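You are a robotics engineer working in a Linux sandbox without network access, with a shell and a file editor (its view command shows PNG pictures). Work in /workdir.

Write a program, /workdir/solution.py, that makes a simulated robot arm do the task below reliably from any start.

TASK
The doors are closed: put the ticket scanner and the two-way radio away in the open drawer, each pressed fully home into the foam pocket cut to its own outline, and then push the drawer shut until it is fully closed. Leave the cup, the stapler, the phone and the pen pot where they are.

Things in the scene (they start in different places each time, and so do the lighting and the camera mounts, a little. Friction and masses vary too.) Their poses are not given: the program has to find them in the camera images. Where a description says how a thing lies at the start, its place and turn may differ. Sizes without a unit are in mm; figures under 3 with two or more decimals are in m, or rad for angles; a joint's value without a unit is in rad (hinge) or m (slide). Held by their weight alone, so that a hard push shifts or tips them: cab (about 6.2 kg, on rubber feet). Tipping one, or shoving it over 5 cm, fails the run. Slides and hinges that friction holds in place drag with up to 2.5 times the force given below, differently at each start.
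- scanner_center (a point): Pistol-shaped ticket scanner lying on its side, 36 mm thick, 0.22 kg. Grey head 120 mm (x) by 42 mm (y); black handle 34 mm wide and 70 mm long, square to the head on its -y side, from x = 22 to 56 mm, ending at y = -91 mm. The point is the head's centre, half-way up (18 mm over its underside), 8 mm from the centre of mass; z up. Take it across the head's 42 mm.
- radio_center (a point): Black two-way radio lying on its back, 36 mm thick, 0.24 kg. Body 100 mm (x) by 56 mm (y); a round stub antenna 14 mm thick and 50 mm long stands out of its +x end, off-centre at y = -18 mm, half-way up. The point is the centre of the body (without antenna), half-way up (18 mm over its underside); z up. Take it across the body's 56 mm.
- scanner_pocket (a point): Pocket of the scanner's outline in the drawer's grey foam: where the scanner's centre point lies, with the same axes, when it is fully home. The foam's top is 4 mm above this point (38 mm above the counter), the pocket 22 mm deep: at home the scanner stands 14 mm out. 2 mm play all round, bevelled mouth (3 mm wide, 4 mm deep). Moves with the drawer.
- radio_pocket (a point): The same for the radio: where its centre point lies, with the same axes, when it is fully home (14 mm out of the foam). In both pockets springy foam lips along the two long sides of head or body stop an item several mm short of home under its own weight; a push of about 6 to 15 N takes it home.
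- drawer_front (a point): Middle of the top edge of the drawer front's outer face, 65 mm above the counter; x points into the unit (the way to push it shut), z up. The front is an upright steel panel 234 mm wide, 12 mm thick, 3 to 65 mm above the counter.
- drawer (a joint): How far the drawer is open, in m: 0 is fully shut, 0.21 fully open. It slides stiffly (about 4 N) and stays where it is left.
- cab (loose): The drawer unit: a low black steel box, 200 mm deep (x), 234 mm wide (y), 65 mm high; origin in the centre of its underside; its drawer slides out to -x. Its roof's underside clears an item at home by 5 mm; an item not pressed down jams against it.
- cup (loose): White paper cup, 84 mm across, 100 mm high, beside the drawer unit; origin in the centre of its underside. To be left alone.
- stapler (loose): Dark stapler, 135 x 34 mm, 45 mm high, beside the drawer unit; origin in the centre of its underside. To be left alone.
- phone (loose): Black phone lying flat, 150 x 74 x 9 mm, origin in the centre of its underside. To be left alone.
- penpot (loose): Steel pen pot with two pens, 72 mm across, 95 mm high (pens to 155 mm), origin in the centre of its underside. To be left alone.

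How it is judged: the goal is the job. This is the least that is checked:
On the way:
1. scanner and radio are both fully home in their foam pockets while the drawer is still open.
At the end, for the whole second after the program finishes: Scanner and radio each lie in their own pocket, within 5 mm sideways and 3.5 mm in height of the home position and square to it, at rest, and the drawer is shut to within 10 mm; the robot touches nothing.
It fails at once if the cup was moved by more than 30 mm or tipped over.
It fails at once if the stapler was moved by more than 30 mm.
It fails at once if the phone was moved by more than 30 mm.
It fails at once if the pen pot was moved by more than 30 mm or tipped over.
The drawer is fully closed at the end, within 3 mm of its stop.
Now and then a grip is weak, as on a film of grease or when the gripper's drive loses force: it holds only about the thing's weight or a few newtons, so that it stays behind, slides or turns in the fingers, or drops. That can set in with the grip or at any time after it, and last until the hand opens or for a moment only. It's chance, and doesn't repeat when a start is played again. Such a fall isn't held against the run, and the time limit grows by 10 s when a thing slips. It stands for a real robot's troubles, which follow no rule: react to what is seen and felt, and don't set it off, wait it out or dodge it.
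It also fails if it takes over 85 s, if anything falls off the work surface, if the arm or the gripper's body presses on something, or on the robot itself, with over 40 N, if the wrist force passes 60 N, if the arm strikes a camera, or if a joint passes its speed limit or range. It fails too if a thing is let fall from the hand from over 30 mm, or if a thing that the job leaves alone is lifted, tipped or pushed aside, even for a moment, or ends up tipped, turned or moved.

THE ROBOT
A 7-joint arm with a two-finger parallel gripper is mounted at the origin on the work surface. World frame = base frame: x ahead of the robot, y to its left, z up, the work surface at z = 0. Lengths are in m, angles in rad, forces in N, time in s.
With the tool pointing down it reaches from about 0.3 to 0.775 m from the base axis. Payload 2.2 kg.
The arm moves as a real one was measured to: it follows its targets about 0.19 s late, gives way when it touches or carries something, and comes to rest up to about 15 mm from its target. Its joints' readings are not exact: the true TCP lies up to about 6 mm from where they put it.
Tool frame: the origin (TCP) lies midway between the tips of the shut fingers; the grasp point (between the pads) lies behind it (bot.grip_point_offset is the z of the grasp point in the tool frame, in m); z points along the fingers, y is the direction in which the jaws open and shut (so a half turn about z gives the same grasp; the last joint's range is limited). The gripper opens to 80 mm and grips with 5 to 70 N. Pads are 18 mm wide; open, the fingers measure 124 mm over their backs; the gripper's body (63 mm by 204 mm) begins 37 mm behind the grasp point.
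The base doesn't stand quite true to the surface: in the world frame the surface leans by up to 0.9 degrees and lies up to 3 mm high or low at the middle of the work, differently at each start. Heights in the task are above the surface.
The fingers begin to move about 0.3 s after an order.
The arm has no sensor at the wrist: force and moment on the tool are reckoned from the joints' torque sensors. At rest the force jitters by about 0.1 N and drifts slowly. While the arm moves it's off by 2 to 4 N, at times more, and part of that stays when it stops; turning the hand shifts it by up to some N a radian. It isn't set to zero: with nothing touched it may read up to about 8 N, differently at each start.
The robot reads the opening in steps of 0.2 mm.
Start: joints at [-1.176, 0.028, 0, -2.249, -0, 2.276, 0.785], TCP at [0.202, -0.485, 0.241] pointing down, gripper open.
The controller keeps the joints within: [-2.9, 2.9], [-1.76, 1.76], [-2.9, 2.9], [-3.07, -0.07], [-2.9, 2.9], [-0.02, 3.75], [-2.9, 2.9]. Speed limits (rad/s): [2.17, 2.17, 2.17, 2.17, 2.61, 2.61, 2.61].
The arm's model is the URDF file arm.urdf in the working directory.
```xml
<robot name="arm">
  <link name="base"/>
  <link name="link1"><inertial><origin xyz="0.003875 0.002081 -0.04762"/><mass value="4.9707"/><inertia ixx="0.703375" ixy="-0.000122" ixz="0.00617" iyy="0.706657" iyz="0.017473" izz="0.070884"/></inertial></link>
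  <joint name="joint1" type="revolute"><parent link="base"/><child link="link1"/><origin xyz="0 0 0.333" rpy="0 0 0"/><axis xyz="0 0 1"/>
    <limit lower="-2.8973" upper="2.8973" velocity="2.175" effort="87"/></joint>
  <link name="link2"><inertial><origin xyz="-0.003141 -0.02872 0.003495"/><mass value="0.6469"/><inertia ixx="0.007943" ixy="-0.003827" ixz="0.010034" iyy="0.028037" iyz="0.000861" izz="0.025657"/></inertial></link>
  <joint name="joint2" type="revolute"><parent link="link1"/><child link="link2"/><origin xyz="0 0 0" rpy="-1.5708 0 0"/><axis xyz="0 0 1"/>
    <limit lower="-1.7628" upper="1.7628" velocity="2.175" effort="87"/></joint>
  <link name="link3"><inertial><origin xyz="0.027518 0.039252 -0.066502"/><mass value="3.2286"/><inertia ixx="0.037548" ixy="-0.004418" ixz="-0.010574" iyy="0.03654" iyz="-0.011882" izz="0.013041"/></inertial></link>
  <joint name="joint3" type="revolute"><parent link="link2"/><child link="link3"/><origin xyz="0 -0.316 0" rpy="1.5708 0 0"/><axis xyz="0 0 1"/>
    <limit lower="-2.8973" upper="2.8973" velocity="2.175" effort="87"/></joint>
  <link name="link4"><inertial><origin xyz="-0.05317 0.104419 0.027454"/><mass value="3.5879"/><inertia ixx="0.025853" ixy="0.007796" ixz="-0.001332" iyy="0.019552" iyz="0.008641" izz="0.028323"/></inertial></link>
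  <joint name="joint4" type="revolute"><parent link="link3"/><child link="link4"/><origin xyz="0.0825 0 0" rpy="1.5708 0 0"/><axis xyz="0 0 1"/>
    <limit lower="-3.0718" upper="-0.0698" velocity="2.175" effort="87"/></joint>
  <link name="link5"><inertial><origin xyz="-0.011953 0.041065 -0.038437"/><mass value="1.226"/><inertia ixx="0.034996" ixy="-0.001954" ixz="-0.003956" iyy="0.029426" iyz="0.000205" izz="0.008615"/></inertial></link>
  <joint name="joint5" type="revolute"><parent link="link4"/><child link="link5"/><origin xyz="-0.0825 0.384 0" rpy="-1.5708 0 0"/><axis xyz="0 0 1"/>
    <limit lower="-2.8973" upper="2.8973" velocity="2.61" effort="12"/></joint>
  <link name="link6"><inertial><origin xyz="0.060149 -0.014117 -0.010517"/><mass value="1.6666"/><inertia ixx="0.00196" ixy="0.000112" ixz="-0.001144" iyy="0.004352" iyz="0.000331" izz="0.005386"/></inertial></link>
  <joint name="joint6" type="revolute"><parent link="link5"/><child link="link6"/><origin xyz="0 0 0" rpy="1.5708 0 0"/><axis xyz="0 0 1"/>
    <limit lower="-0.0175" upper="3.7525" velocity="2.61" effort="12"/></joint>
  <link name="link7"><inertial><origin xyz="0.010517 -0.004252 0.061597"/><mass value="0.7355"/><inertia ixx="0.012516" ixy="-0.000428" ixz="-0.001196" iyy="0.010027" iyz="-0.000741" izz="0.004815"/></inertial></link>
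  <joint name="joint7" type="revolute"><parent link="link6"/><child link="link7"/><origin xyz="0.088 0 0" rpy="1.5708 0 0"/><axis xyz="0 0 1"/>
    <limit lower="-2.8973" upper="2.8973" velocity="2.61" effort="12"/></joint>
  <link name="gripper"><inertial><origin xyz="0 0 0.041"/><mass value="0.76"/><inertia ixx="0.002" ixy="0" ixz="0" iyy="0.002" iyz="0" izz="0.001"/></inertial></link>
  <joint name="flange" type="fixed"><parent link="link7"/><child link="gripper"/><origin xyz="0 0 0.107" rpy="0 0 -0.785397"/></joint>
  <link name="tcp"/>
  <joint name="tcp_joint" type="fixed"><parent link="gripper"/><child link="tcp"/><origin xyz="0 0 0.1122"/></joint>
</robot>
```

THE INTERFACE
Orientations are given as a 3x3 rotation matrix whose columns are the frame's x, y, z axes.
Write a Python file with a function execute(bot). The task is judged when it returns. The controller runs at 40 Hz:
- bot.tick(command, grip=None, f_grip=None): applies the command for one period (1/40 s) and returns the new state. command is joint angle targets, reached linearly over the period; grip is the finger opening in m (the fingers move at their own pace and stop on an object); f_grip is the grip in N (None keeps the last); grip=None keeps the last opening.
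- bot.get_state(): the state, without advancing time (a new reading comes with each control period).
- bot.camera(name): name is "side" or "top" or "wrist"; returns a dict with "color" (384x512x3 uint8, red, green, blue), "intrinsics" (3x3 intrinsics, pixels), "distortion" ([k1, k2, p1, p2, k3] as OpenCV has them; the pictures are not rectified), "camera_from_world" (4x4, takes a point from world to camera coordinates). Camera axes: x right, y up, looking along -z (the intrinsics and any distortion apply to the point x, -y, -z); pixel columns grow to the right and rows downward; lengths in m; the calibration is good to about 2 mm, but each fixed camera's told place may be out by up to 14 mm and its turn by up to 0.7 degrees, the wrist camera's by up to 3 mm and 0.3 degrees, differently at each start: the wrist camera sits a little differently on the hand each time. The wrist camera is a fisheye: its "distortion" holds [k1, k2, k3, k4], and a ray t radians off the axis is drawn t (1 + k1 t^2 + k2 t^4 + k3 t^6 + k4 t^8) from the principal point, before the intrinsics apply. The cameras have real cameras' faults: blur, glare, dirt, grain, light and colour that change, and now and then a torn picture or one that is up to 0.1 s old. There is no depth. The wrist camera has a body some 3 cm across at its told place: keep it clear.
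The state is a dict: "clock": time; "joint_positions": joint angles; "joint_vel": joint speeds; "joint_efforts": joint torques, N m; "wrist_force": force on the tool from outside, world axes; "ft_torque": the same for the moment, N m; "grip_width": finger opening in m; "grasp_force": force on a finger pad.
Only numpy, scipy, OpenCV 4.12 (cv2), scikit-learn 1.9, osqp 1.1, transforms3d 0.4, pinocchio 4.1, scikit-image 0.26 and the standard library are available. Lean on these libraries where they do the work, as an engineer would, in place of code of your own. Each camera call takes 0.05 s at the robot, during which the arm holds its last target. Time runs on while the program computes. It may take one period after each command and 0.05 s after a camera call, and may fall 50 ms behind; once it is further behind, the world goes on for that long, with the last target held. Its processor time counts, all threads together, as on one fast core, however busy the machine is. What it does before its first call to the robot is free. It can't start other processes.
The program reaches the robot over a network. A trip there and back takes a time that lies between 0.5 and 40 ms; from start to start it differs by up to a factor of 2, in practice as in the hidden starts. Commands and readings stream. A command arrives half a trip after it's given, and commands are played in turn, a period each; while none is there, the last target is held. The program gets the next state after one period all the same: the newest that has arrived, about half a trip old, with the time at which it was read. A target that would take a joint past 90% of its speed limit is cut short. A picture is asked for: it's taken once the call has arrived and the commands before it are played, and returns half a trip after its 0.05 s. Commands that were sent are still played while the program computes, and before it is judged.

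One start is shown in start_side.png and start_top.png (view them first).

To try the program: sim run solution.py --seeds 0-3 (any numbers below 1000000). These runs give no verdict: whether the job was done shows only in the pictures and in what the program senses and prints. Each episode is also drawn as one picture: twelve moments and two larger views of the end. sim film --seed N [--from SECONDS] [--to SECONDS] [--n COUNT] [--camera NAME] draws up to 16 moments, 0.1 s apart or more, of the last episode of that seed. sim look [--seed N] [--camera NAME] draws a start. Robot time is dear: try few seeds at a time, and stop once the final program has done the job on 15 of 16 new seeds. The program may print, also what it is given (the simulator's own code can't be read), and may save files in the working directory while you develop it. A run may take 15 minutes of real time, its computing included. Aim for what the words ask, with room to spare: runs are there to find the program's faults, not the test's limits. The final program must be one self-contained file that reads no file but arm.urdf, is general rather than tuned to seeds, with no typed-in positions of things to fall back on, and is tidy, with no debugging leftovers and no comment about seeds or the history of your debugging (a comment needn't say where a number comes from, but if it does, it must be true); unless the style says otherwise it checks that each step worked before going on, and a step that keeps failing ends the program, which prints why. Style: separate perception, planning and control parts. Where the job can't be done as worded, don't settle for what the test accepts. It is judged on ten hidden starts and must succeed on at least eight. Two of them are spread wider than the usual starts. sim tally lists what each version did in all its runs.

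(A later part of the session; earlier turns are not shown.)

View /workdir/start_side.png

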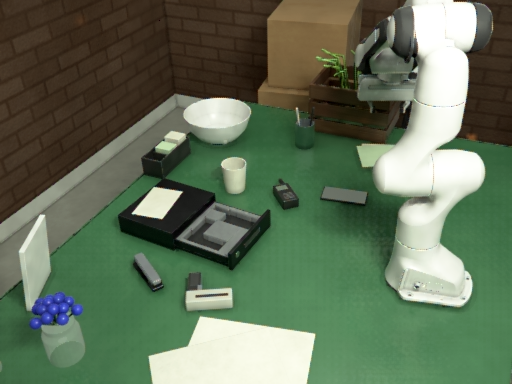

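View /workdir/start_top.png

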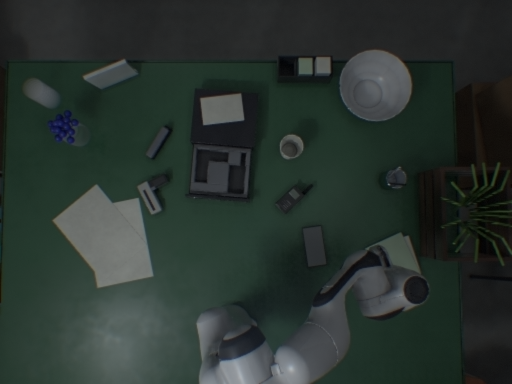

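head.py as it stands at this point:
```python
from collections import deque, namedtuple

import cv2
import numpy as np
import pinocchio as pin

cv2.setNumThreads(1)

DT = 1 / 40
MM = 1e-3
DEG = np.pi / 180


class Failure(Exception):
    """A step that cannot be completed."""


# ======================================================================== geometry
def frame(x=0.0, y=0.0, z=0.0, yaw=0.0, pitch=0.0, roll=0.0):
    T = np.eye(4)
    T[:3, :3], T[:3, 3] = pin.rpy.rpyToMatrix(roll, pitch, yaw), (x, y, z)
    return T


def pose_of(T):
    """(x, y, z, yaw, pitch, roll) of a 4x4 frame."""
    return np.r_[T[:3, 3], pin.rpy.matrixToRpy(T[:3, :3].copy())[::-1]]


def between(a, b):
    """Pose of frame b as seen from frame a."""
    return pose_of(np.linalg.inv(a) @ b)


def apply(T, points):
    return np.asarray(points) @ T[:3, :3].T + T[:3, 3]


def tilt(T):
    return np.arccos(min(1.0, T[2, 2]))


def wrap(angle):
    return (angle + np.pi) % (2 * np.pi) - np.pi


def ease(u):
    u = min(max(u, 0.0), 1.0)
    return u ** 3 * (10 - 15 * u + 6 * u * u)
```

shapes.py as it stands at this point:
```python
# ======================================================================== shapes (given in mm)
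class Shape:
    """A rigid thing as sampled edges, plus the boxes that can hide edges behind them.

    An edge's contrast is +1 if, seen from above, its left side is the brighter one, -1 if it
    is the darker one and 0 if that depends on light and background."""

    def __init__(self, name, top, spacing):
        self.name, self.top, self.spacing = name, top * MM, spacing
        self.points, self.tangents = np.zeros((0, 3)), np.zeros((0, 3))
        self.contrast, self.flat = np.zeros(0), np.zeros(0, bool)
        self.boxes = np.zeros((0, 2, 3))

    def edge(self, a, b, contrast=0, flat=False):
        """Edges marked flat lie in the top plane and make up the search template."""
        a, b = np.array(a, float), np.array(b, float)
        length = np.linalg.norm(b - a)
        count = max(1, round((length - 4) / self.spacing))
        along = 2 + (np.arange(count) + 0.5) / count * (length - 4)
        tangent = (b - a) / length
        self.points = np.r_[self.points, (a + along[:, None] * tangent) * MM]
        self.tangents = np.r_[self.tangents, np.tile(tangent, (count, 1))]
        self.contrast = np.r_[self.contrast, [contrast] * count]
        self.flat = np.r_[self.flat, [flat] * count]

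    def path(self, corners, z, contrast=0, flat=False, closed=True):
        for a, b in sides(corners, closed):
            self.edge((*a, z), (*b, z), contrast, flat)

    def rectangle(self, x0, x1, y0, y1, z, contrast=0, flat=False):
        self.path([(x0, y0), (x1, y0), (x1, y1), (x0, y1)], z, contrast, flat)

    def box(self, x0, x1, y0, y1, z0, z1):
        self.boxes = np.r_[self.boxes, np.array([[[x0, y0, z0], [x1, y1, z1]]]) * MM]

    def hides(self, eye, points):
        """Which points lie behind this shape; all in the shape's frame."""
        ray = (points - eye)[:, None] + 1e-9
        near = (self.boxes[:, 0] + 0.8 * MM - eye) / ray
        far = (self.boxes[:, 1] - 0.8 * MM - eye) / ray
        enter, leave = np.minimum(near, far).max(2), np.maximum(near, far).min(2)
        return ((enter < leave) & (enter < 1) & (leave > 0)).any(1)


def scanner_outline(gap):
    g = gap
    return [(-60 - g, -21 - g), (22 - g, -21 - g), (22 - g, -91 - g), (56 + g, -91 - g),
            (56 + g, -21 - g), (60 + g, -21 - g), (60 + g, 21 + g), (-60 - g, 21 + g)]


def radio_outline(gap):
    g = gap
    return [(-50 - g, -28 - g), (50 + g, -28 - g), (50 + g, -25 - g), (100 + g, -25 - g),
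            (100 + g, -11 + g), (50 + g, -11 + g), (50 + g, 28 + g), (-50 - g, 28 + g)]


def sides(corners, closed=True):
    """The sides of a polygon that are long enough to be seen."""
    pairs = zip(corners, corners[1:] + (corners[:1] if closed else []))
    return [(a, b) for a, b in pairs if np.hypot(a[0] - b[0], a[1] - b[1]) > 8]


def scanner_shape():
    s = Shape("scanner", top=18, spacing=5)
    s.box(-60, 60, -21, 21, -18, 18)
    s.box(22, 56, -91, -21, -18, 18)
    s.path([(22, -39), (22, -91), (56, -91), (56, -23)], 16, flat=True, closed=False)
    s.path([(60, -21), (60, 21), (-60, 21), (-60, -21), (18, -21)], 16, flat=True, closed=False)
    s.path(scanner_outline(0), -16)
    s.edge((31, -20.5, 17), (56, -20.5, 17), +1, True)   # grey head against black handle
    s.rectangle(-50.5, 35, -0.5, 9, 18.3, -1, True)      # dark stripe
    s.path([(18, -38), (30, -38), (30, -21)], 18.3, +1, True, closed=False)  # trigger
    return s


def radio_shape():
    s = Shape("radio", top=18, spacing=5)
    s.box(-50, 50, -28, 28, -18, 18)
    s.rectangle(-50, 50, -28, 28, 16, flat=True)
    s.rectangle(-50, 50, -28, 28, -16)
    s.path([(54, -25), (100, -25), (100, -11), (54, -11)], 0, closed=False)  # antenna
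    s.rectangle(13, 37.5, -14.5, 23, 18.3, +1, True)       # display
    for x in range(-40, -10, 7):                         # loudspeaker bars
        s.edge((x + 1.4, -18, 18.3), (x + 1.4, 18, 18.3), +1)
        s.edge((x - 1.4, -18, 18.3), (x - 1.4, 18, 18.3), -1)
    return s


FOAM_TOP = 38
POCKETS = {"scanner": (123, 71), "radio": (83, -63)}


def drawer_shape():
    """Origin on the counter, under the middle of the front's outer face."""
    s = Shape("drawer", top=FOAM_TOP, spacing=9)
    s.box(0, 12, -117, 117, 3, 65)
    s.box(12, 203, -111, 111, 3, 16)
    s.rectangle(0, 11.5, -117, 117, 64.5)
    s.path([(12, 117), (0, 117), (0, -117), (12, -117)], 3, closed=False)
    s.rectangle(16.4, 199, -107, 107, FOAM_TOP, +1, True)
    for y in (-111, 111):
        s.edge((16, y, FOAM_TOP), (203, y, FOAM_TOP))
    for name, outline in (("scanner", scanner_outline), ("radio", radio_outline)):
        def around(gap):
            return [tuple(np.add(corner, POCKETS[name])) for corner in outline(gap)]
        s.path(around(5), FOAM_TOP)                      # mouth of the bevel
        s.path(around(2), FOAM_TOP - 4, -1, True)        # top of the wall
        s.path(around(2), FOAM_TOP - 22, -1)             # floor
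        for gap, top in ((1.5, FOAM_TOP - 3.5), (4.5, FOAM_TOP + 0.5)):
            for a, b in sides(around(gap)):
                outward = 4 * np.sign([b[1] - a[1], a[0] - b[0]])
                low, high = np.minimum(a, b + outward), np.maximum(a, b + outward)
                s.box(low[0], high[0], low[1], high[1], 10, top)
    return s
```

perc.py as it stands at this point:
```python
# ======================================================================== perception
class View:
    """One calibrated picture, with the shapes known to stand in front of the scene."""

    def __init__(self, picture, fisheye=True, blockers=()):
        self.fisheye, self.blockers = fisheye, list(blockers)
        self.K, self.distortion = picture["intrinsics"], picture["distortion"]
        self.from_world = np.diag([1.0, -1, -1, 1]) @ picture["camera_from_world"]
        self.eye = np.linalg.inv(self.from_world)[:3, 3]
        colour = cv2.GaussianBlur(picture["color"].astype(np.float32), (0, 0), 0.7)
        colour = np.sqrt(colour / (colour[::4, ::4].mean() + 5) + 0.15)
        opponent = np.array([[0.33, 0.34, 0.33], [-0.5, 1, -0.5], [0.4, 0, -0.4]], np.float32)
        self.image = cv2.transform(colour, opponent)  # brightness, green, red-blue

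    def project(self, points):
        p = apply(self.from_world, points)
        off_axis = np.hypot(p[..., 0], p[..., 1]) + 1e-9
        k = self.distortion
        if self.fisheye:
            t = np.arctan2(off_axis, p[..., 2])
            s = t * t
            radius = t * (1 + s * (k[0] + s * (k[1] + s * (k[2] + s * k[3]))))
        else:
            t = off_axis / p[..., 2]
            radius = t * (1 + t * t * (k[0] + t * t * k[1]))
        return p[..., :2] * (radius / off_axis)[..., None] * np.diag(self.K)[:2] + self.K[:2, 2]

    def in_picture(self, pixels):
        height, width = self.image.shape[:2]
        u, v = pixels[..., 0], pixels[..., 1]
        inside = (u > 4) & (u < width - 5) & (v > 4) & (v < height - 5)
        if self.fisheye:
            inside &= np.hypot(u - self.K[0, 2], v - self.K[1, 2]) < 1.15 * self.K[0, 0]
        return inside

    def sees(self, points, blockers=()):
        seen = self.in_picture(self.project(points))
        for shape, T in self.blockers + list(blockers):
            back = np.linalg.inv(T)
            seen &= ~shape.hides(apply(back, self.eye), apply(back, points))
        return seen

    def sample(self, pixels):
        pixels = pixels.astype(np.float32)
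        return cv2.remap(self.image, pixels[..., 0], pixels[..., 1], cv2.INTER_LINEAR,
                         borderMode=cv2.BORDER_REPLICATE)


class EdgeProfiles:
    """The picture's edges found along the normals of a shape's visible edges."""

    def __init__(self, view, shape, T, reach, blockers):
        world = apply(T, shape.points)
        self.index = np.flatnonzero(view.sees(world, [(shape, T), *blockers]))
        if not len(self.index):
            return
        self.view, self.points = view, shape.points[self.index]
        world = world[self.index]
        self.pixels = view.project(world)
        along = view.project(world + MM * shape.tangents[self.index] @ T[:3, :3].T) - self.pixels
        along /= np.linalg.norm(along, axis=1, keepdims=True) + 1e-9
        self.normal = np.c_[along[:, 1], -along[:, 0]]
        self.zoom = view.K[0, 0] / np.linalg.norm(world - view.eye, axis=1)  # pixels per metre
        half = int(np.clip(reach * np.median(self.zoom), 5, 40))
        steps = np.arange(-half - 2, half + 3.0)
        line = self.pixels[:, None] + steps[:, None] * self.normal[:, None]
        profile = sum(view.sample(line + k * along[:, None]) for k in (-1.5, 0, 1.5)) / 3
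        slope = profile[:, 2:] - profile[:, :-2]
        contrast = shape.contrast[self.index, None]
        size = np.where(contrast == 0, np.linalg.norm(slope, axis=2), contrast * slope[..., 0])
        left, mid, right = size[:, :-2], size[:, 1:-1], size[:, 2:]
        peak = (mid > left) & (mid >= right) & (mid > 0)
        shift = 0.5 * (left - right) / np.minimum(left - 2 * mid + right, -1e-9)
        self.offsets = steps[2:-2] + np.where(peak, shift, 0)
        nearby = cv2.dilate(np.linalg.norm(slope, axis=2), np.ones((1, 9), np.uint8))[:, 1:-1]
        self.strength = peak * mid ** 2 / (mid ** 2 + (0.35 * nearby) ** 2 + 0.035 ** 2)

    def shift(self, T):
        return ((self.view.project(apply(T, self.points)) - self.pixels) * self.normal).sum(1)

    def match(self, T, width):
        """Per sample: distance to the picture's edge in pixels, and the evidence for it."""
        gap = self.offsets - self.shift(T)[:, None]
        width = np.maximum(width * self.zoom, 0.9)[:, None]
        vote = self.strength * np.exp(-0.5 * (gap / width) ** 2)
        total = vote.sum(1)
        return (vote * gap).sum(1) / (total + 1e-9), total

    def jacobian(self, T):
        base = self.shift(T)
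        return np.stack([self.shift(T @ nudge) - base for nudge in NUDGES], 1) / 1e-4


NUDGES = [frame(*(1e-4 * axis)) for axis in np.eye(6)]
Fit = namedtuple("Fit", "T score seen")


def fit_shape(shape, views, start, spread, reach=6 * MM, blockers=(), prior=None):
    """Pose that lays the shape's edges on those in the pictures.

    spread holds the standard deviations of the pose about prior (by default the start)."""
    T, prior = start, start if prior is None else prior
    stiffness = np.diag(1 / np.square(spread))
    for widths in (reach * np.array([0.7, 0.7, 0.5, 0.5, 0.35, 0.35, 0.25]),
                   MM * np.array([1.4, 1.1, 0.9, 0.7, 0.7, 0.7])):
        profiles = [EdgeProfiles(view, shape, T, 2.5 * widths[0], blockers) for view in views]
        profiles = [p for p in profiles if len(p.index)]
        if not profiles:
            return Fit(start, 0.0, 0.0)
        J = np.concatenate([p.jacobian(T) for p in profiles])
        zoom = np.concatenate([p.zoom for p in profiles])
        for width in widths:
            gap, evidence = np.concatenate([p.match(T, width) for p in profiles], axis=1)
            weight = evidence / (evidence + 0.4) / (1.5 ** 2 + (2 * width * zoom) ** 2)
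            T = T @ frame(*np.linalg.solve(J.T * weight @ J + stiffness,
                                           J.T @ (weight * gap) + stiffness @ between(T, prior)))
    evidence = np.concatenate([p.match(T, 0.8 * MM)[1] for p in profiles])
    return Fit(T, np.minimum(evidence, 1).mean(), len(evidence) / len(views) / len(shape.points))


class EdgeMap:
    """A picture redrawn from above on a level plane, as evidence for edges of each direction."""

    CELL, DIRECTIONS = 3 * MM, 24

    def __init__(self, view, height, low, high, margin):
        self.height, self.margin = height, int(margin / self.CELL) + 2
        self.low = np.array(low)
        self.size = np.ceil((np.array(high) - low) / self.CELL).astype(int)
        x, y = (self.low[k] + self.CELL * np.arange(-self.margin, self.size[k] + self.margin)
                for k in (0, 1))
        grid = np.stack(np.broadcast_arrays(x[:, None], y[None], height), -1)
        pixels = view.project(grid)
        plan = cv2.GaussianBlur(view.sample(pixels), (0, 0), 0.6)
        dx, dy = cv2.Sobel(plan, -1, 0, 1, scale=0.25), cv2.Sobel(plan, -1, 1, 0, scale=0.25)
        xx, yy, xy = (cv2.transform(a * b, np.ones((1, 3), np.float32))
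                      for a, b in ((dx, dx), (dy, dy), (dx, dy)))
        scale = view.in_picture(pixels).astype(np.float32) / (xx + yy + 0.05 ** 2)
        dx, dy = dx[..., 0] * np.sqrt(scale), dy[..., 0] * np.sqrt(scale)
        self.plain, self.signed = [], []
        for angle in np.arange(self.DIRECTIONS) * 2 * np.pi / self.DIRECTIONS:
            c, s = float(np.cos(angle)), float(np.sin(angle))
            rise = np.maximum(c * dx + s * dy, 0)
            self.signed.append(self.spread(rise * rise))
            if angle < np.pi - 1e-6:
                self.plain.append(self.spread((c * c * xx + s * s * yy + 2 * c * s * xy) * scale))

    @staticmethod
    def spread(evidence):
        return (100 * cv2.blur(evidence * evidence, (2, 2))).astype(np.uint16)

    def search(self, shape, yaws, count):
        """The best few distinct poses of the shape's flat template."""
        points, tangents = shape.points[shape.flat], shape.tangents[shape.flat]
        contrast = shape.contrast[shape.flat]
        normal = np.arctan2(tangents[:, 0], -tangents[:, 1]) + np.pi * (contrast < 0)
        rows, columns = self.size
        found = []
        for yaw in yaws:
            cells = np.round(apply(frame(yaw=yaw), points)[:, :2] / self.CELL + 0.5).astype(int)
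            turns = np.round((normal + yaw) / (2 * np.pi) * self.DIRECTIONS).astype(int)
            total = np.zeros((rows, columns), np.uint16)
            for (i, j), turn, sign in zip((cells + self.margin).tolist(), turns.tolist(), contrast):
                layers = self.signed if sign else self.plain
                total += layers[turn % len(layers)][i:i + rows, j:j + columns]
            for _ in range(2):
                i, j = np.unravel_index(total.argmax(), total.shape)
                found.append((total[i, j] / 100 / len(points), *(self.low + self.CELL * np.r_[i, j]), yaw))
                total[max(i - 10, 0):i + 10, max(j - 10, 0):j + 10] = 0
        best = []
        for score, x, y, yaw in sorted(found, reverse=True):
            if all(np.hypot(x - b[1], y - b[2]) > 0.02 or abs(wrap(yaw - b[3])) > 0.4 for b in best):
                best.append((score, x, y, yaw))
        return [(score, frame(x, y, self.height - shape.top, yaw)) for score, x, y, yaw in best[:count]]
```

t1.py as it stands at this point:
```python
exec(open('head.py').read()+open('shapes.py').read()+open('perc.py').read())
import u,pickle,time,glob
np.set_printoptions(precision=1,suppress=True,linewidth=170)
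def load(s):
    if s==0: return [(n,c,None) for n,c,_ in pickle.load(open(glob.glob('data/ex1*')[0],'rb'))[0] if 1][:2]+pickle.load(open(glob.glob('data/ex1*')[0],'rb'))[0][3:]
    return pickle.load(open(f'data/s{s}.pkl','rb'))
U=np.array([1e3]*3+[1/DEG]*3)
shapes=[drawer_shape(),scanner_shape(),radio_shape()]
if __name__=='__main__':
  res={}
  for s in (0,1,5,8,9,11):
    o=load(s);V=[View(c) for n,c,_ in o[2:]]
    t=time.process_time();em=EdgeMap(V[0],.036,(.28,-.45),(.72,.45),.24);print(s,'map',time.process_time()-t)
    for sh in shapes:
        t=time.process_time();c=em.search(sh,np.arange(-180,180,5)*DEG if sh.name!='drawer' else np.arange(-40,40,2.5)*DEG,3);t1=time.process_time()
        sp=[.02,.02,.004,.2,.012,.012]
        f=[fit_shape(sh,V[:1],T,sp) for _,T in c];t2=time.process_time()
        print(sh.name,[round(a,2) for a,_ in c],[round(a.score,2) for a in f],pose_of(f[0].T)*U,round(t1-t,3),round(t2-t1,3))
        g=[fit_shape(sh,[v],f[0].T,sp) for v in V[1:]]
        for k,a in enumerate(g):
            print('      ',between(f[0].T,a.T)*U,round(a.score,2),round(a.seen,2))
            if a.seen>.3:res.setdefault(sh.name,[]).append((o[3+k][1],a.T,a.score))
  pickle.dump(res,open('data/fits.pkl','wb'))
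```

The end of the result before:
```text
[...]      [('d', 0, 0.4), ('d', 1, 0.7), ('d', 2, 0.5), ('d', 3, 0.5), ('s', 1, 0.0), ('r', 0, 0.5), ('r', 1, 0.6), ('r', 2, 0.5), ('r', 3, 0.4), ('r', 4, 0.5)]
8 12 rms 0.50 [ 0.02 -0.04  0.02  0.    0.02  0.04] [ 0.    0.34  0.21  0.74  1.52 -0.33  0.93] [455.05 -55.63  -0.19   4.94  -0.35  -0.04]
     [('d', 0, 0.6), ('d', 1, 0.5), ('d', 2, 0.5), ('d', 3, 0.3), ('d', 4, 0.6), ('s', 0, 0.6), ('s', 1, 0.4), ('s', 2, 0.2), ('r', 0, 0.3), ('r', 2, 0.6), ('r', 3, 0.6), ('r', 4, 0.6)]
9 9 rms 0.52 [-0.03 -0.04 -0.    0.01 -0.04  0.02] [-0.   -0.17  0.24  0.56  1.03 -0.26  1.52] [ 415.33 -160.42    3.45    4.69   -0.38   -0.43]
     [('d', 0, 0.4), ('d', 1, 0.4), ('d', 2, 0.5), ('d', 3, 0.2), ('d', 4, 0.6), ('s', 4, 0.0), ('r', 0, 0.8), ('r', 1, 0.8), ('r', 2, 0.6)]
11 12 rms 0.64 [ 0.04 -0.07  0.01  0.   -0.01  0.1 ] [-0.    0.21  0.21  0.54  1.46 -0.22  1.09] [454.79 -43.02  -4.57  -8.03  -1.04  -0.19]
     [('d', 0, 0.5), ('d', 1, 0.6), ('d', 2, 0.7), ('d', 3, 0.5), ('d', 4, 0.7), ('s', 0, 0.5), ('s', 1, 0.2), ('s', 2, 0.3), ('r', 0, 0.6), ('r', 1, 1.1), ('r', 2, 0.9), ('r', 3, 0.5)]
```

```bash
cd /workdir; rm pics/look_*; for s in $(seq 12 51); do sim look --seed $s --camera top | cut -d' ' -f2; done > l.txt; python3 -c "
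import cv2,numpy as np
ims=[]
for i,f in enumerate(open('l.txt').read().split()):
    m=cv2.imread(f)[70:270,110:430].astype('f4');m=np.clip(m/m.mean()*110,0,255).astype('u1');cv2.putText(m,str(i+12),(3,15),0,.5,(0,0,255),2);ims.append(m)
cv2.imwrite('m.png',np.vstack([np.hstack(ims[i*5:i*5+5]) for i in range(8)]))"
```

View /workdir/m.png

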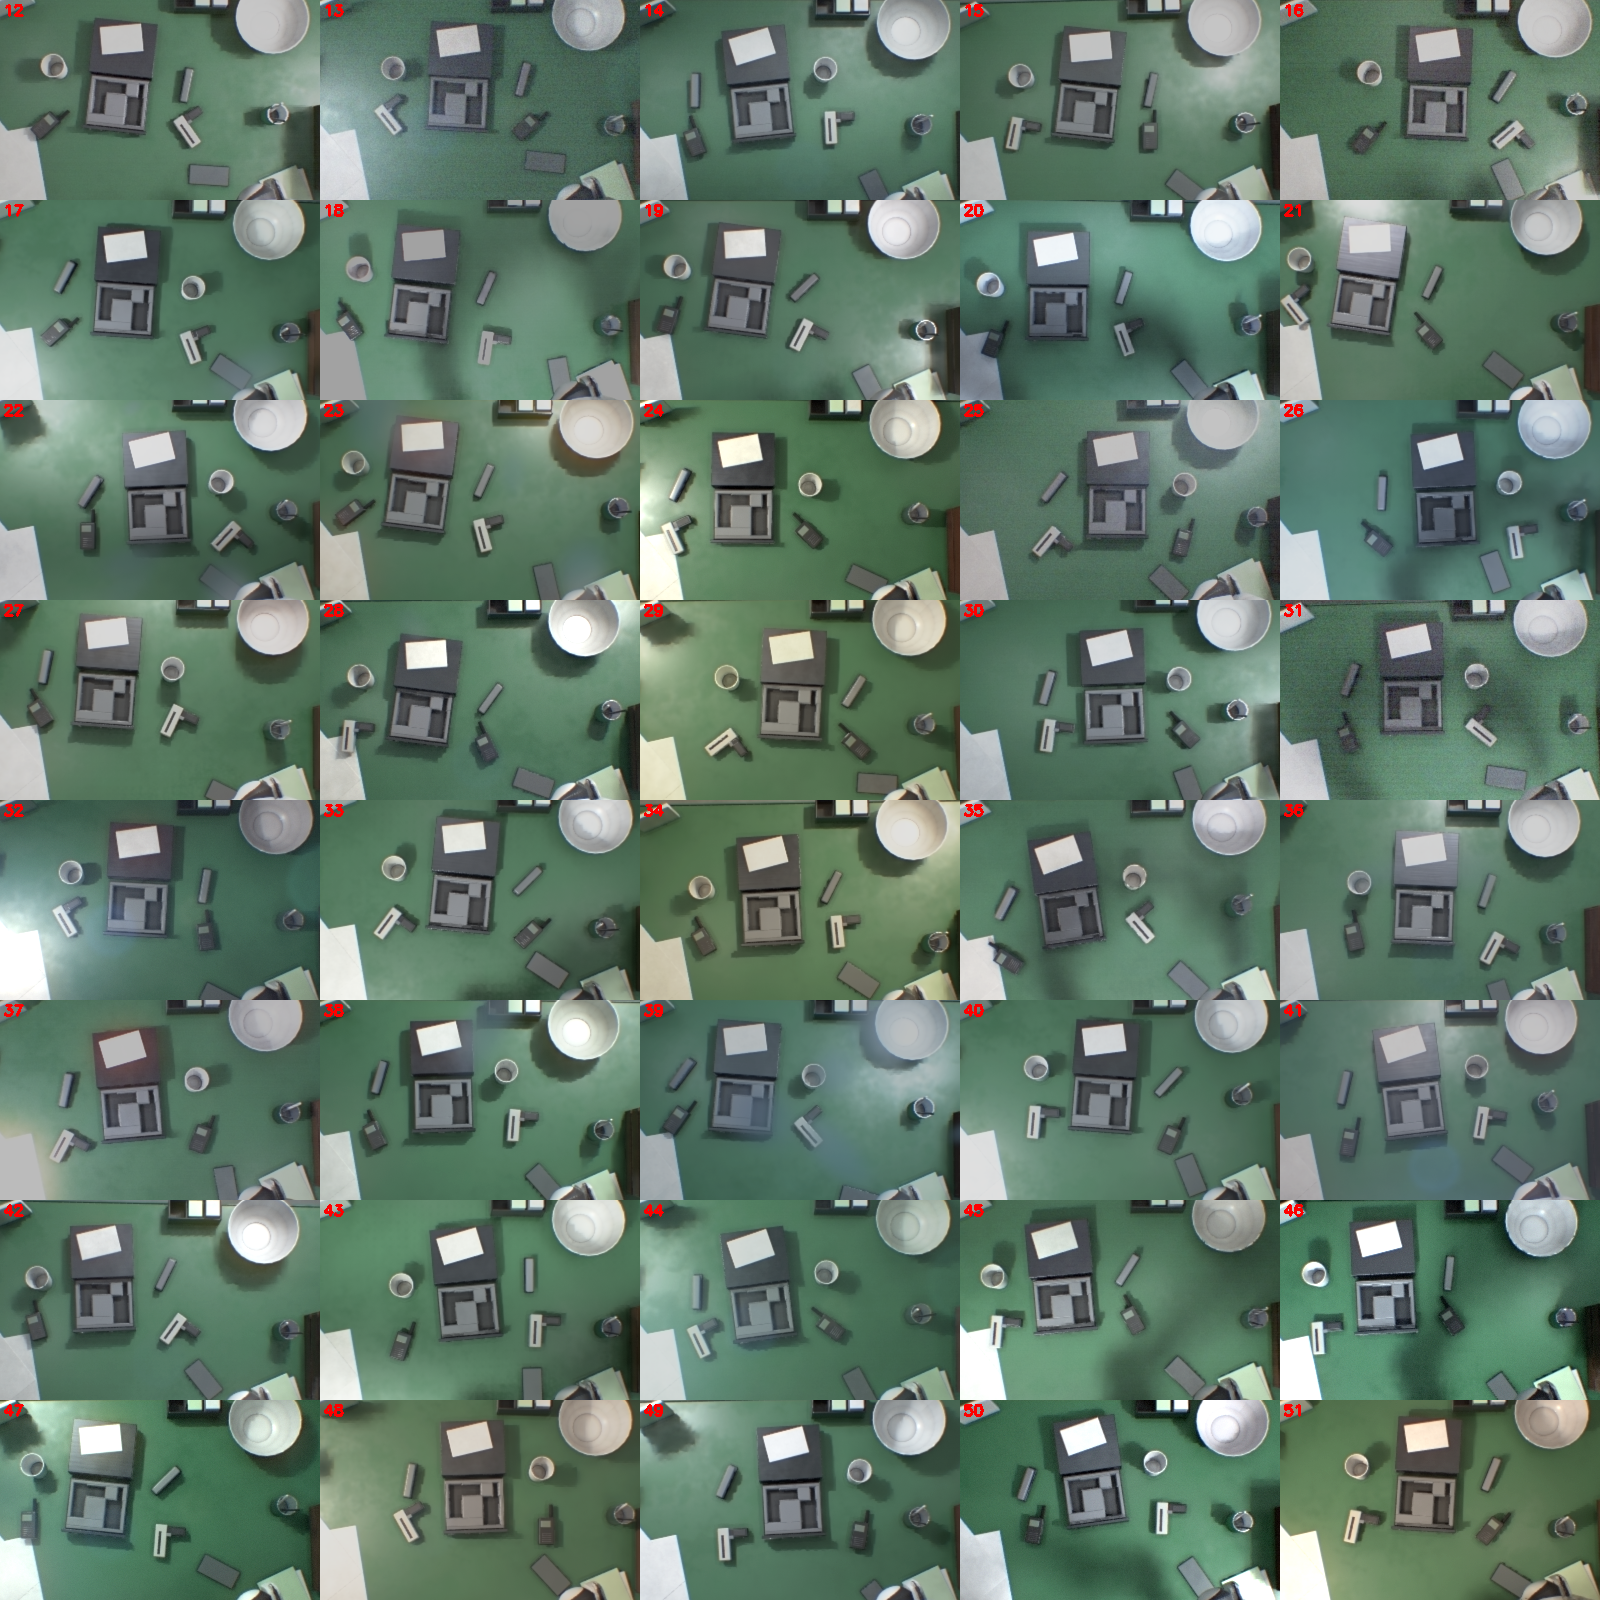

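```bash
cd /workdir; python3 - <<'E'
s=open('head.py').read()
s='''"""Put the scanner and the radio into their foam pockets and push the drawer shut.

Perception lays edge models of the things on wrist-camera pictures, planning turns their poses
into hand poses, control moves the arm, and Job runs the steps and checks each of them.
Every frame has z up, the hand's too: its origin is the TCP and x points to the camera's side.
"""
'''+s.replace('import pinocchio as pin\n','import pinocchio as pin\nfrom scipy.optimize import least_squares\n')
s+='''class Kinematics:
    """The arm's model, in true joint angles."""

    LIMITS = np.array([[-2.9, -1.76, -2.9, -3.07, -2.9, -0.02, -2.9],
                       [2.9, 1.76, 2.9, -0.07, 2.9, 3.75, 2.9]])
    UPRIGHT = np.diag([1.0, -1, -1, 1])

    def __init__(self):
        self.model = pin.buildModelFromUrdf("arm.urdf")
        self.data = self.model.createData()

    def hand(self, q):
        pin.framesForwardKinematics(self.model, self.data, q)
        return self.data.oMf[self.model.getFrameId("tcp")].homogeneous @ self.UPRIGHT

    def jacobian(self, q, link="tcp"):
        return pin.computeFrameJacobian(self.model, self.data, q, self.model.getFrameId(link),
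                                        pin.LOCAL_WORLD_ALIGNED)

    def inertia(self, q):
        upper = np.triu(pin.crba(self.model, self.data, q))
        return upper + np.triu(upper, 1).T

    def solve(self, want, q):
        """Joint angles for a hand frame, from nearby ones; joint 3 is left as it is."""
        q, free = q.copy(), [0, 1, 3, 4, 5, 6]
        for _ in range(2):
            have = self.hand(q)
            error = np.r_[want[:3, 3] - have[:3, 3], pin.log3(want[:3, :3] @ have[:3, :3].T)]
            J = self.jacobian(q)[:, free]
            q[free] += np.linalg.solve(J.T @ J + 1e-4 * np.eye(6), J.T @ error)
        return np.clip(q, self.LIMITS[0] + 0.08, self.LIMITS[1] - 0.08)


'''
s=s.replace('''def tilt(T):''','''def raised(T, height):
    return frame(z=height) @ T


def at_height(T, z):
    return raised(T, z - T[2, 3])


def tilt(T):''')
open('head.py','w').write(s)

s=open('shapes.py').read()
s=s.replace('''        return ((enter < leave) & (enter < 1) & (leave > 0)).any(1)
''','''        return ((enter < leave) & (enter < 1) & (leave > 0)).any(1)

    def distance(self, points):
        """Least distance from any of the points to the boxes; negative inside."""
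        beyond = np.maximum(self.boxes[:, 0] - points[:, None], points[:, None] - self.boxes[:, 1])
        return (np.linalg.norm(np.maximum(beyond, 0), axis=2) + np.minimum(beyond.max(2), 0)).min()
''')
s+='''def front_shape():
    """The drawer's front panel alone, in the drawer's frame."""
    s = Shape("front", top=65, spacing=5)
    s.box(0, 12, -117, 117, 3, 65)
    s.path([(11.5, 117), (0, 117), (0, -117), (11.5, -117)], 64.5, closed=False)
    s.path([(12, 117), (0, 117), (0, -117), (12, -117)], 3, closed=False)
    return s


def cab_shape():
    """The unit's housing, in the frame that the drawer has when it is shut."""
    s = Shape("cab", top=65, spacing=5)
    s.box(12, 212, -117, 117, 0, 65)
    s.path([(212, 117), (12, 117), (12, -117), (212, -117)], 64.5)
    s.edge((12, -113, 58), (12, 113, 58))
    for y in (-117, 117):
        s.edge((12, y, 0), (12, y, 65))
    return s


def cup_shape():
    s = Shape("cup", top=100, spacing=9)
    s.box(-42, 42, -42, 42, 0, 100)
    s.path([(42 * np.cos(a), 42 * np.sin(a)) for a in np.arange(28) * np.pi / 14], 100, flat=True)
    s.path([(38 * np.cos(a), 38 * np.sin(a)) for a in np.arange(28) * np.pi / 14], 100, -1, True)
    return s


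def hand_shape(opening, margin=0):
    """Fingers, gripper body and wrist camera; the opening is in m."""
    s, m, y = Shape("hand", top=0, spacing=10), margin, opening / MM / 2
    solids = [(-32, 32, -102, 102, 46, 130)]
    for inner, outer, low in ((y - m, y + 14, 0), (y - m, y + 24, 18)):
        solids += [(-10, 10, inner, outer, low, 46), (-10, 10, -outer, -inner, low, 46)]
    for x0, x1, y0, y1, z0, z1 in solids:
        s.box(x0 - m, x1 + m, y0 - m, y1 + m, z0 - m, z1)
        s.rectangle(x0, x1, y0, y1, z0)
    s.rectangle(60, 95, -34, 0, 75)
    return s


Item = namedtuple("Item", "name shape width balance weight press_points")
SCANNER = Item("scanner", scanner_shape(), 42 * MM, 4 * MM, 2.2, ((25, -8), (-35, 0), (39, -55)))
RADIO = Item("radio", radio_shape(), 56 * MM, 1 * MM, 2.4, ((0, 0), (30, 0), (-30, 0)))
DRAWER, FRONT, CAB, CUP = drawer_shape(), front_shape(), cab_shape(), cup_shape()
HALF_THICKNESS = 18 * MM


def pocket_of(item, drawer):
    return drawer @ frame(*np.r_[POCKETS[item.name], FOAM_TOP - 4] * MM)


'''
open('shapes.py','w').write(s)

s=open('perc.py').read()
s=s.replace('"T score seen")','"T score information")')
s=s.replace("return Fit(start, 0.0, 0.0)","return Fit(start, 0.0, np.zeros((6, 6)))")
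s=s.replace('''            T = T @ frame(*np.linalg.solve(J.T * weight @ J + stiffness,
''','''            information = J.T * weight @ J
            T = T @ frame(*np.linalg.solve(information + stiffness,
''')
s=s.replace('''    evidence = np.concatenate([p.match(T, 0.8 * MM)[1] for p in profiles])
    return Fit(T, np.minimum(evidence, 1).mean(), len(evidence) / len(views) / len(shape.points))
''','''    evidence = np.minimum(np.concatenate([p.match(T, 0.8 * MM)[1] for p in profiles]), 1)
    marked = np.concatenate([shape.contrast[p.index] != 0 for p in profiles])
    kinds = [marked, ~marked] if shape.contrast.any() else [~marked]
    score = min(evidence[kind].sum() / max(kind.sum(), 15) for kind in kinds)
    return Fit(T, score, information)


def best_fit(fits):
    return max(fits, key=lambda fit: fit.score)
''')
s=s.replace('def __init__(self, picture, fisheye=True, blockers=()):\n        self.fisheye, self.blockers = fisheye, list(blockers)','def __init__(self, picture, camera, blockers=()):\n        self.camera, self.blockers = camera, list(blockers)')
s=s.replace('''np.diag([1.0, -1, -1, 1]) @ picture["camera_from_world"]
        self.eye = np.linalg.inv(self.from_world)[:3, 3]''','''np.diag([1.0, -1, -1, 1]) @ np.linalg.inv(camera)
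        self.eye = camera[:3, 3]''')
s=s.replace('''        k = self.distortion
        if self.fisheye:
            t = np.arctan2(off_axis, p[..., 2])
            s = t * t
            radius = t * (1 + s * (k[0] + s * (k[1] + s * (k[2] + s * k[3]))))
        else:
            t = off_axis / p[..., 2]
            radius = t * (1 + t * t * (k[0] + t * t * k[1]))
''','''        t = np.arctan2(off_axis, p[..., 2])
        k, s = self.distortion, t * t
        radius = t * (1 + s * (k[0] + s * (k[1] + s * (k[2] + s * k[3]))))
''')
s=s.replace('''        inside = (u > 4) & (u < width - 5) & (v > 4) & (v < height - 5)
        if self.fisheye:
            inside &= np.hypot(u - self.K[0, 2], v - self.K[1, 2]) < 1.15 * self.K[0, 0]
        return inside
''','''        lit = np.hypot(u - self.K[0, 2], v - self.K[1, 2]) < 1.17 * self.K[0, 0]
        return lit & (u > 4) & (u < width - 5) & (v > 4) & (v < height - 5)
''').replace('"""One calibrated picture,','"""One calibrated fisheye picture,')
s=s.replace('''    def search(self, shape, yaws, count):
        """The best few distinct poses of the shape's flat template."""''','''    def search(self, shape, yaws, count, avoid=None):
        """The best few distinct poses of the shape's flat template, outside the drawer unit
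        if that is given as avoid."""''')
s=s.replace('''        rows, columns = self.size
        found = []
''','''        rows, columns = self.size
        barred = np.zeros((rows, columns), bool)
        if avoid is not None:
            places = self.low + self.CELL * np.moveaxis(np.indices(barred.shape), 0, -1)
            local = (places - avoid[:2, 3]) @ avoid[:2, :2]
            barred = (abs(local[..., 0] - 0.21) < 0.22) & (abs(local[..., 1]) < 0.125)
        found = []
''').replace('''            for _ in range(2):
                i, j = np.unravel_index(total.argmax(), total.shape)
                found.append((total[i, j] / 100 / len(points), *(self.low + self.CELL * np.r_[i, j]), yaw))
''','''            total[barred] = 0
            for _ in range(3):
                i, j = np.unravel_index(total.argmax(), total.shape)
                found.append((total[i, j], *(self.low + self.CELL * np.r_[i, j]), yaw))
''').replace('''        for score, x, y, yaw in sorted(found, reverse=True):
            if all(np.hypot(x - b[1], y - b[2]) > 0.02 or abs(wrap(yaw - b[3])) > 0.4 for b in best):
                best.append((score, x, y, yaw))
        return [(score, frame(x, y, self.height - shape.top, yaw)) for score, x, y, yaw in best[:count]]
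''','''        for _, x, y, yaw in sorted(found, reverse=True):
            if len(best) < count and all(np.hypot(x - b[0], y - b[1]) > 0.02
                                         or abs(wrap(yaw - b[2])) > 0.4 for b in best):
                best.append((x, y, yaw))
        return [frame(x, y, self.height - shape.top, yaw) for x, y, yaw in best]
''')
s+='''def spread(xy, z, yaw, lean):
    """Standard deviations of a pose, from mm and degrees."""
    return np.array([xy * MM, xy * MM, z * MM, yaw * DEG, lean * DEG, lean * DEG])


GOOD_FIT = 0.45
ON_COUNTER = spread(20, 4, 10, 0.8)
ANY_LIE = spread(20, 15, 10, 12)
WORK_AREA = (0.25, -0.56), (0.76, 0.56)
ALL_TURNS = np.arange(-180, 180, 6) * DEG


def find_drawer(edges, view):
    starts = edges.search(DRAWER, np.arange(-45, 45, 3) * DEG, 2)
    return best_fit(fit_shape(DRAWER, [view], T, ON_COUNTER) for T in starts)


def find_on_counter(item, edges, view, drawer):
    starts = edges.search(item.shape, ALL_TURNS, 5, avoid=drawer)
    return best_fit(fit_shape(item.shape, [view], T, ON_COUNTER) for T in starts)


def find_cup(view, drawer):
    edges = EdgeMap(view, drawer[2, 3] + CUP.top, drawer[:2, 3] + (-0.05, -0.45),
                    drawer[:2, 3] + (0.4, 0.45), 0.05)
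    fit = best_fit(fit_shape(CUP, [view], T, spread(20, 4, 1, 0.5))
                   for T in edges.search(CUP, [0.0], 3, avoid=drawer))
    return fit.T if fit.score > 0.35 else None


def refit_any_lie(item, views, T, blockers=()):
    """Fit of an item that may be leaning on something."""
    fit = fit_shape(item.shape, views, T, ANY_LIE, blockers=blockers)
    if fit.score < 0.6:
        leans = [frame(pitch=a) for a in (-0.25, 0.25)] + [frame(roll=a) for a in (-0.3, 0.3)]
        fit = best_fit([fit] + [fit_shape(item.shape, views, fit.T @ lean, ANY_LIE, blockers=blockers)
                                for lean in leans])
    return best_fit([fit, fit_shape(item.shape, views, fit.T, ANY_LIE, blockers=blockers)])


def find_fallen(item, view, near, counter):
    """Search round a place for an item lying on the counter or on top of the drawer."""
    fits = []
    for height in (0.036, 0.056, 0.076):
        edges = EdgeMap(view, counter + height, near[:2] - 0.16, near[:2] + 0.16, 0.12)
        fits += [fit_shape(item.shape, [view], T, ANY_LIE)
                 for T in edges.search(item.shape, ALL_TURNS, 5)]
    return refit_any_lie(item, [view], best_fit(fits).T)


def find_in_hand(item, view, hand, expected):
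    """Fit of the held item, which can slide between the pads and turn about their axis."""
    freedom = np.array([8 * MM, 2 * MM, 4 * MM, 1.5 * DEG, 10 * DEG, 1.5 * DEG])
    fit = fit_shape(item.shape, [view], hand @ expected, freedom, reach=4 * MM)
    if fit.score < 0.55:
        pads = frame(z=6 * MM)
        starts = [hand @ pads @ frame(pitch=a * DEG) @ np.linalg.inv(pads) @ expected
                  for a in (-24, -12, 0, 12, 24)]
        fit = best_fit([fit] + [fit_shape(item.shape, [view], T, freedom) for T in starts])
    return fit


def find_cab(views, drawer):
    """The housing lies along the drawer's slide; only how far is unknown."""
    freedom = np.array([5 * MM, 0.5 * MM, 0.5 * MM, 0.002, 0.002, 0.002])
    return best_fit(fit_shape(CAB, views, drawer @ frame(x), freedom, 3 * MM, [(DRAWER, drawer)])
                    for x in np.arange(0.18, 0.216, 0.005))


class Eyes:
    """The wrist camera, and the calibration of the arm that carries it."""

    JOINT_ERROR = np.array([0, 0.2, 0.1, 0.55, 1.2, -0.2, 1.35]) * DEG  # measured on this arm
    JOINT_DOUBT = np.array([0.01, 0.4, 0.3, 0.4, 0.6, 0.4, 0.8]) * DEG
    MOUNT_DOUBT = spread(2, 2, 0.2, 0.2)

    def __init__(self, bot, kinematics):
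        self.bot, self.kinematics = bot, kinematics
        self.joint_error, self.mount_error = self.JOINT_ERROR, np.eye(4)

    def camera(self, reading, told, joint_error, mount_error):
        hand = self.kinematics.hand
        return hand(reading + joint_error) @ mount_error @ np.linalg.inv(hand(reading)) @ told

    def look(self):
        picture, state = self.bot.camera("wrist"), self.bot.get_state()
        view = self.view(picture, np.array(state["joint_positions"]), state["grip_width"])
        return view

    def view(self, picture, reading, opening):
        told = np.linalg.inv(picture["camera_from_world"])
        hand = self.kinematics.hand(reading + self.joint_error)
        view = View(picture, self.camera(reading, told, self.joint_error, self.mount_error),
                    [(hand_shape(opening, margin=2), hand)])
        view.hand, view.told, view.source = hand, told, (picture, reading, opening)
        return view

    def calibrate(self, views, things):
        """Adjust joint and mount errors until the views agree on where the things are.

        things maps shapes to poses; the improved poses and views are returned."""
        sightings = []
        for k, (shape, T) in enumerate(things.items()):
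            for n, view in enumerate(views):
                fit = fit_shape(shape, [view], T, spread(30, 20, 10, 3), reach=9 * MM)
                if fit.score > GOOD_FIT:
                    root = np.linalg.cholesky(0.1 * fit.information + 1e-6 * np.eye(6)).T
                    sightings.append((k, n, np.linalg.inv(view.camera) @ fit.T, root))

        def unpack(x):
            poses = [T @ frame(*(0.01 * x[13 + 6 * k:19 + 6 * k])) for k, T in enumerate(things.values())]
            return (self.JOINT_ERROR + self.JOINT_DOUBT * x[:7],
                    frame(*(self.MOUNT_DOUBT * x[7:13])), poses)

        def residuals(x):
            joint_error, mount_error, poses = unpack(x)
            cameras = [self.camera(v.source[1], v.told, joint_error, mount_error) for v in views]
            misses = [root @ between(cameras[n] @ seen, poses[k]) for k, n, seen, root in sightings]
            return np.concatenate([x[:13], 0.1 * x[13:], *misses])

        solution = least_squares(residuals, np.zeros(13 + 6 * len(things)), loss="soft_l1",
                                 f_scale=2, max_nfev=8, ftol=0.01)
        self.joint_error, self.mount_error, poses = unpack(solution.x)
        return dict(zip(things, poses)), [self.view(*view.source) for view in views]


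'''
s=s.replace('''        view = self.view(picture, np.array(state["joint_positions"]), state["grip_width"])
        return view
''','''        return self.view(picture, np.array(state["joint_positions"]), state["grip_width"])
''')
open('perc.py','w').write(s)
E
cat > t6.py <<'E'
exec(open('head.py').read()+open('shapes.py').read()+open('perc.py').read())
import pickle,time,glob,ex1
np.set_printoptions(precision=2,suppress=True,linewidth=170)
U=np.array([1e3]*3+[1/DEG]*3);kin=Kinematics()
for s in (0,1,5,8,9,11):
    o=pickle.load(open(glob.glob('data/ex1*')[0],'rb'))[0][3:] if s==0 else pickle.load(open(f'data/s{s}.pkl','rb'))[2:]
    ey=Eyes(None,kin)
    V=[ey.view(c,H['joint_positions'] if isinstance(H,dict) else ex1.ik(H,np.array([0,0,0,-2.2,0,2.2,.78])),.08) for n,c,H in o]
    t=time.process_time();em=EdgeMap(V[0],.037,*WORK_AREA,.24);d=find_drawer(em,V[0]);a=[find_on_counter(i,em,V[0],d.T) for i in (SCANNER,RADIO)];cup=find_cup(V[0],d.T);t1=time.process_time()
    print(s,[(round(f.score,2),pose_of(f.T)*U) for f in [d]+a],None if cup is None else cup[:3,3])
    th,V=ey.calibrate(V,{DRAWER:d.T,SCANNER.shape:a[0].T,RADIO.shape:a[1].T});t2=time.process_time()
    D=th[DRAWER];c=find_cab(V[:1]+V[2:4],D);t3=time.process_time()
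    print('  ',ey.joint_error/DEG,pose_of(ey.mount_error)*U,'cab',c.score,between(D,c.T)*U,'t',t1-t,t2-t1,t3-t2)
    print('  ',[(round(f.score,2),round(between(D,f.T)[0]*1e3,1)) for x in np.arange(.18,.216,.005) for f in [fit_shape(CAB,V[:1]+V[2:4],D@frame(x),np.array([5 * MM, 0.5 * MM, 0.5 * MM, 0.002, 0.002, 0.002]),.003,[(DRAWER,D)])]])
    for v in V:
        f=fit_shape(DRAWER,[v],D,ON_COUNTER);print('     ',round(f.score,2),between(D,f.T)*U)
    for it in SCANNER,RADIO:
        t=time.process_time();f=find_fallen(it,V[2],pocket_of(it,D)[:3,3],D[2,3]);print('   fallen',f.score,between(th[it.shape],f.T)*U,time.process_time()-t)
E
OMP_NUM_THREADS=1 python3 t6.py | sed 's/np.float64//g'
```

```text
0 [((0.43), array([438.71,  -9.26,   2.63,  -8.36,  -1.03,   0.18])), ((0.55), array([517.13, 242.63,  22.27,  -3.79,  -0.17,   0.07])), ((0.65), array([ 445.15, -261.8 ,   17.48,   28.49,   -0.24,   -0.02]))] None
   [ 0.    0.29  0.08  0.62  1.09 -0.21  1.57] [ 2.64  0.54  0.02 -0.01 -0.09 -0.04] cab 0.5899629004708553 [206.19   0.6    0.12   0.04   0.06  -0.05] t 0.7327541049999999 0.39923590900000017 0.15444729300000004
   [((0.29), (177.7)), ((0.22), (185.3)), ((0.22), (188.0)), ((0.33), (199.4)), ((0.58), (206.1)), ((0.59), (206.2)), ((0.59), (206.2)), ((0.44), (211.0))]
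      0.43 [ 0.33 -0.1  -0.84 -0.07 -0.56 -0.12]
      0.47 [ 0.26 -0.26 -0.92  0.09 -0.37 -0.05]
      0.47 [-0.16  0.    0.1   0.03  0.12 -0.11]
      0.5 [ 0.32 -0.04 -0.25  0.01 -0.31  0.05]
      0.65 [-0.07  0.27 -0.06  0.07  0.02  0.62]
      0.53 [-0.12 -1.08  1.31 -0.03  0.14 -0.79]
   fallen 0.3517804512015277 [  65.37 -192.24   10.9    -5.99   -3.14    5.87] 0.2797676789999999
   fallen 0.6241069204728451 [-1.14 -1.25 -1.05 -0.41 -0.03 -0.19] 0.2457821090000003
1 [((0.54), array([424.93,  96.68,  -0.26,   7.74,  -0.34,  -0.81])), ((0.65), array([ 440.38, -152.32,   18.92,   13.55,   -0.17,    0.04])), ((0.28), array([394.47, 358.69,  19.01, -10.7 ,   0.05,  -0.07]))] [ 0.66 -0.12  0.  ]
   [-0.    0.23  0.09  0.61  1.23 -0.23  1.44] [-0.02  0.   -0.   -0.01 -0.01 -0.01] cab 0.6159772653775093 [198.24  -0.45   0.25   0.01   0.03   0.01] t 0.4395171969999998 0.20239542399999966 0.15604796300000068
   [((0.42), (180.1)), ((0.41), (180.9)), ((0.61), (196.4)), ((0.6), (197.7)), ((0.61), (198.3)), ((0.62), (198.2)), ((0.24), (212.6)), ((0.25), (216.3))]
      0.54 [ 0.08 -0.65  0.05  0.1  -0.23 -0.7 ]
      0.6 [-0.24  0.02 -0.17 -0.07 -0.14  1.03]
      0.52 [ 0.28  0.1   0.22 -0.01 -0.05 -0.33]
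      0.62 [ 0.03 -1.44  1.53  0.01  0.19 -0.57]
      0.54 [ 0.05  0.18 -0.21  0.06  0.07  0.15]
   fallen 0.4963660640235622 [248.06 212.17  -5.75 -92.73   5.23   9.73] 0.2715345359999999
   fallen 0.1689048645318712 [ 167.02 -291.89   25.83   17.71    2.66    0.9 ] 0.2596452429999996
5 [((0.54), array([457.39, 128.38,   0.49,  -3.92,  -0.5 ,  -0.53])), ((0.78), array([470.76, 383.13,  19.43, -50.11,  -0.11,  -0.2 ])), ((0.63), array([ 472.46, -124.3 ,   14.91,  -10.86,    0.05,    0.47]))] [ 0.65 -0.14  0.  ]
   [ 0.    0.27  0.05  0.59  1.29 -0.21  1.19] [-0.01  0.01  0.    0.01 -0.02 -0.  ] cab 0.6309864302868973 [193.71  -0.32   0.02  -0.06   0.01   0.02] t 0.44952383999999945 0.2159981490000007 0.15635613399999926
   [((0.42), (179.9)), ((0.42), (180.0)), ((0.63), (192.9)), ((0.62), (193.4)), ((0.63), (193.7)), ((0.23), (206.6)), ((0.22), (210.4)), ((0.23), (214.8))]
      0.56 [ 0.06 -0.28 -0.1  -0.04 -0.27 -0.68]
      0.59 [ 0.   -0.32 -0.31  0.07 -0.19  0.96]
      0.51 [ 0.29  0.26  0.07 -0.1  -0.15 -0.34]
      0.5 [ 0.11 -1.12  1.5   0.12  0.39 -0.39]
      0.49 [ 0.02 -0.17  0.19 -0.09 -0.1   0.42]
   fallen 0.7288185729554099 [ 0.95 -0.76  1.2   0.84  0.64 -0.84] 0.24478751399999954
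   fallen 0.18305082433084777 [ 20.18 183.76  44.04  11.64  -0.45  19.12] 0.239184968
8 [((0.5), array([453.89, -57.91,   0.07,   4.5 ,  -0.52,   0.57])), ((0.67), array([446.29, 195.45,  17.67, -35.89,  -0.18,   0.03])), ((0.61), array([ 494.61, -318.96,   20.04,  -27.29,    0.07,    0.25]))] [0.66 0.2  0.  ]
   [-0.    0.29  0.16  0.66  1.41 -0.25  1.08] [ 0.01 -0.   -0.    0.02 -0.01  0.11] cab 0.628805004970795 [207.94   0.4    0.03   0.05   0.01  -0.03] t 0.41417721199999935 0.21157968300000007 0.1634873370000003
   [((0.37), (178.4)), ((0.34), (180.7)), ((0.26), (193.0)), ((0.27), (193.1)), ((0.62), (207.8)), ((0.61), (207.8)), ((0.6), (207.9)), ((0.63), (207.9))]
      0.49 [ 0.1   0.35 -0.26 -0.07 -0.3   0.68]
      0.6 [-0.    1.32  1.23  0.13  0.1   0.75]
      0.53 [ 0.07  0.09  0.47 -0.06  0.04  0.67]
      0.55 [-0.15  0.07  0.    0.01  0.07 -0.32]
      0.6 [ 0.21 -0.23 -0.11 -0.09 -0.04 -0.77]
   fallen 0.7083189807441184 [-0.36  0.22  0.39  0.06  0.31  0.27] 0.2634027080000001
   fallen 0.13403766850618723 [-132.48  316.33   20.97 -147.7    -0.88   11.32] 0.24579076000000022
9 [((0.53), array([ 413.76, -160.13,    1.51,    4.55,   -0.33,   -0.03])), ((0.61), array([ 446.41, -417.71,   18.91,  -44.02,   -0.22,   -0.15])), ((0.5), array([431.57, 106.89,  18.39, -47.24,  -0.04,  -0.04]))] [0.62 0.1  0.  ]
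   [-0.    0.19  0.12  0.61  1.19 -0.19  1.44] [-0.01  0.   -0.   -0.01 -0.    0.01] cab 0.5102904689600352 [205.6    0.7    0.42  -0.03  -0.01  -0.05] t 0.40322152000000067 0.19962409399999892 0.16259701899999968
   [((0.45), (181.8)), ((0.45), (181.8)), ((0.24), (189.4)), ((0.2), (195.0)), ((0.51), (205.6)), ((0.5), (205.8)), ((0.49), (205.9)), ((0.15), (212.2))]
      0.51 [ 0.37  0.35  0.36 -0.02 -0.2   0.17]
      0.52 [-0.18 -0.82 -0.74  0.11 -0.13  0.17]
      0.55 [ 0.24  0.67  0.62 -0.03  0.03  0.33]
      0.57 [-0.11 -0.11  0.31 -0.01  0.17 -0.02]
      0.49 [-0.05 -0.23 -0.12  0.08 -0.04 -0.69]
   fallen 0.32545747523626917 [-189.29  323.65   45.56   50.65   -7.09   -1.63] 0.2739781749999999
   fallen 0.42568254395421184 [ 181.47 -278.72    4.2   -74.4    37.96   -7.93] 0.24165728700000066
11 [((0.48), array([454.6 , -44.96,  -2.26,  -8.42,  -0.7 ,   0.56])), ((0.7), array([517.16, 190.22,  15.81,  38.73,  -0.04,  -0.3 ])), ((0.55), array([ 430.38, -302.61,   17.34,    7.82,   -0.26,    0.09]))] [ 0.68  0.17 -0.  ]
   [-0.    0.35  0.19  0.67  1.45 -0.3   1.2 ] [ 0.01 -0.    0.01  0.01 -0.01  0.1 ] cab 0.6150248475819137 [192.99   0.26   0.02   0.04  -0.    -0.02] t 0.43438901899999927 0.23656929600000076 0.1495114529999988
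   [((0.43), (179.9)), ((0.41), (180.5)), ((0.61), (192.8)), ((0.61), (192.8)), ((0.62), (193.0)), ((0.24), (199.8)), ((0.17), (209.5)), ((0.15), (215.2))]
      0.48 [ 0.07  0.4   0.04 -0.07 -0.39  0.59]
      0.64 [ 0.13 -0.41 -0.16  0.4  -0.19  0.5 ]
      0.56 [ 0.29 -0.    0.23 -0.03 -0.13  0.74]
      0.54 [-0.25  0.23  0.07  0.    0.22 -0.36]
      0.54 [-0.03 -0.41  0.3   0.05  0.24 -0.8 ]
   fallen 0.665179970208068 [-0.89 -1.52  2.44 -0.07 -0.34 -0.72] 0.26429855099999955
   fallen 0.5066219956576471 [ 6.42 19.64 14.66 -1.26  2.84 -0.5 ] 0.23231653100000038
```

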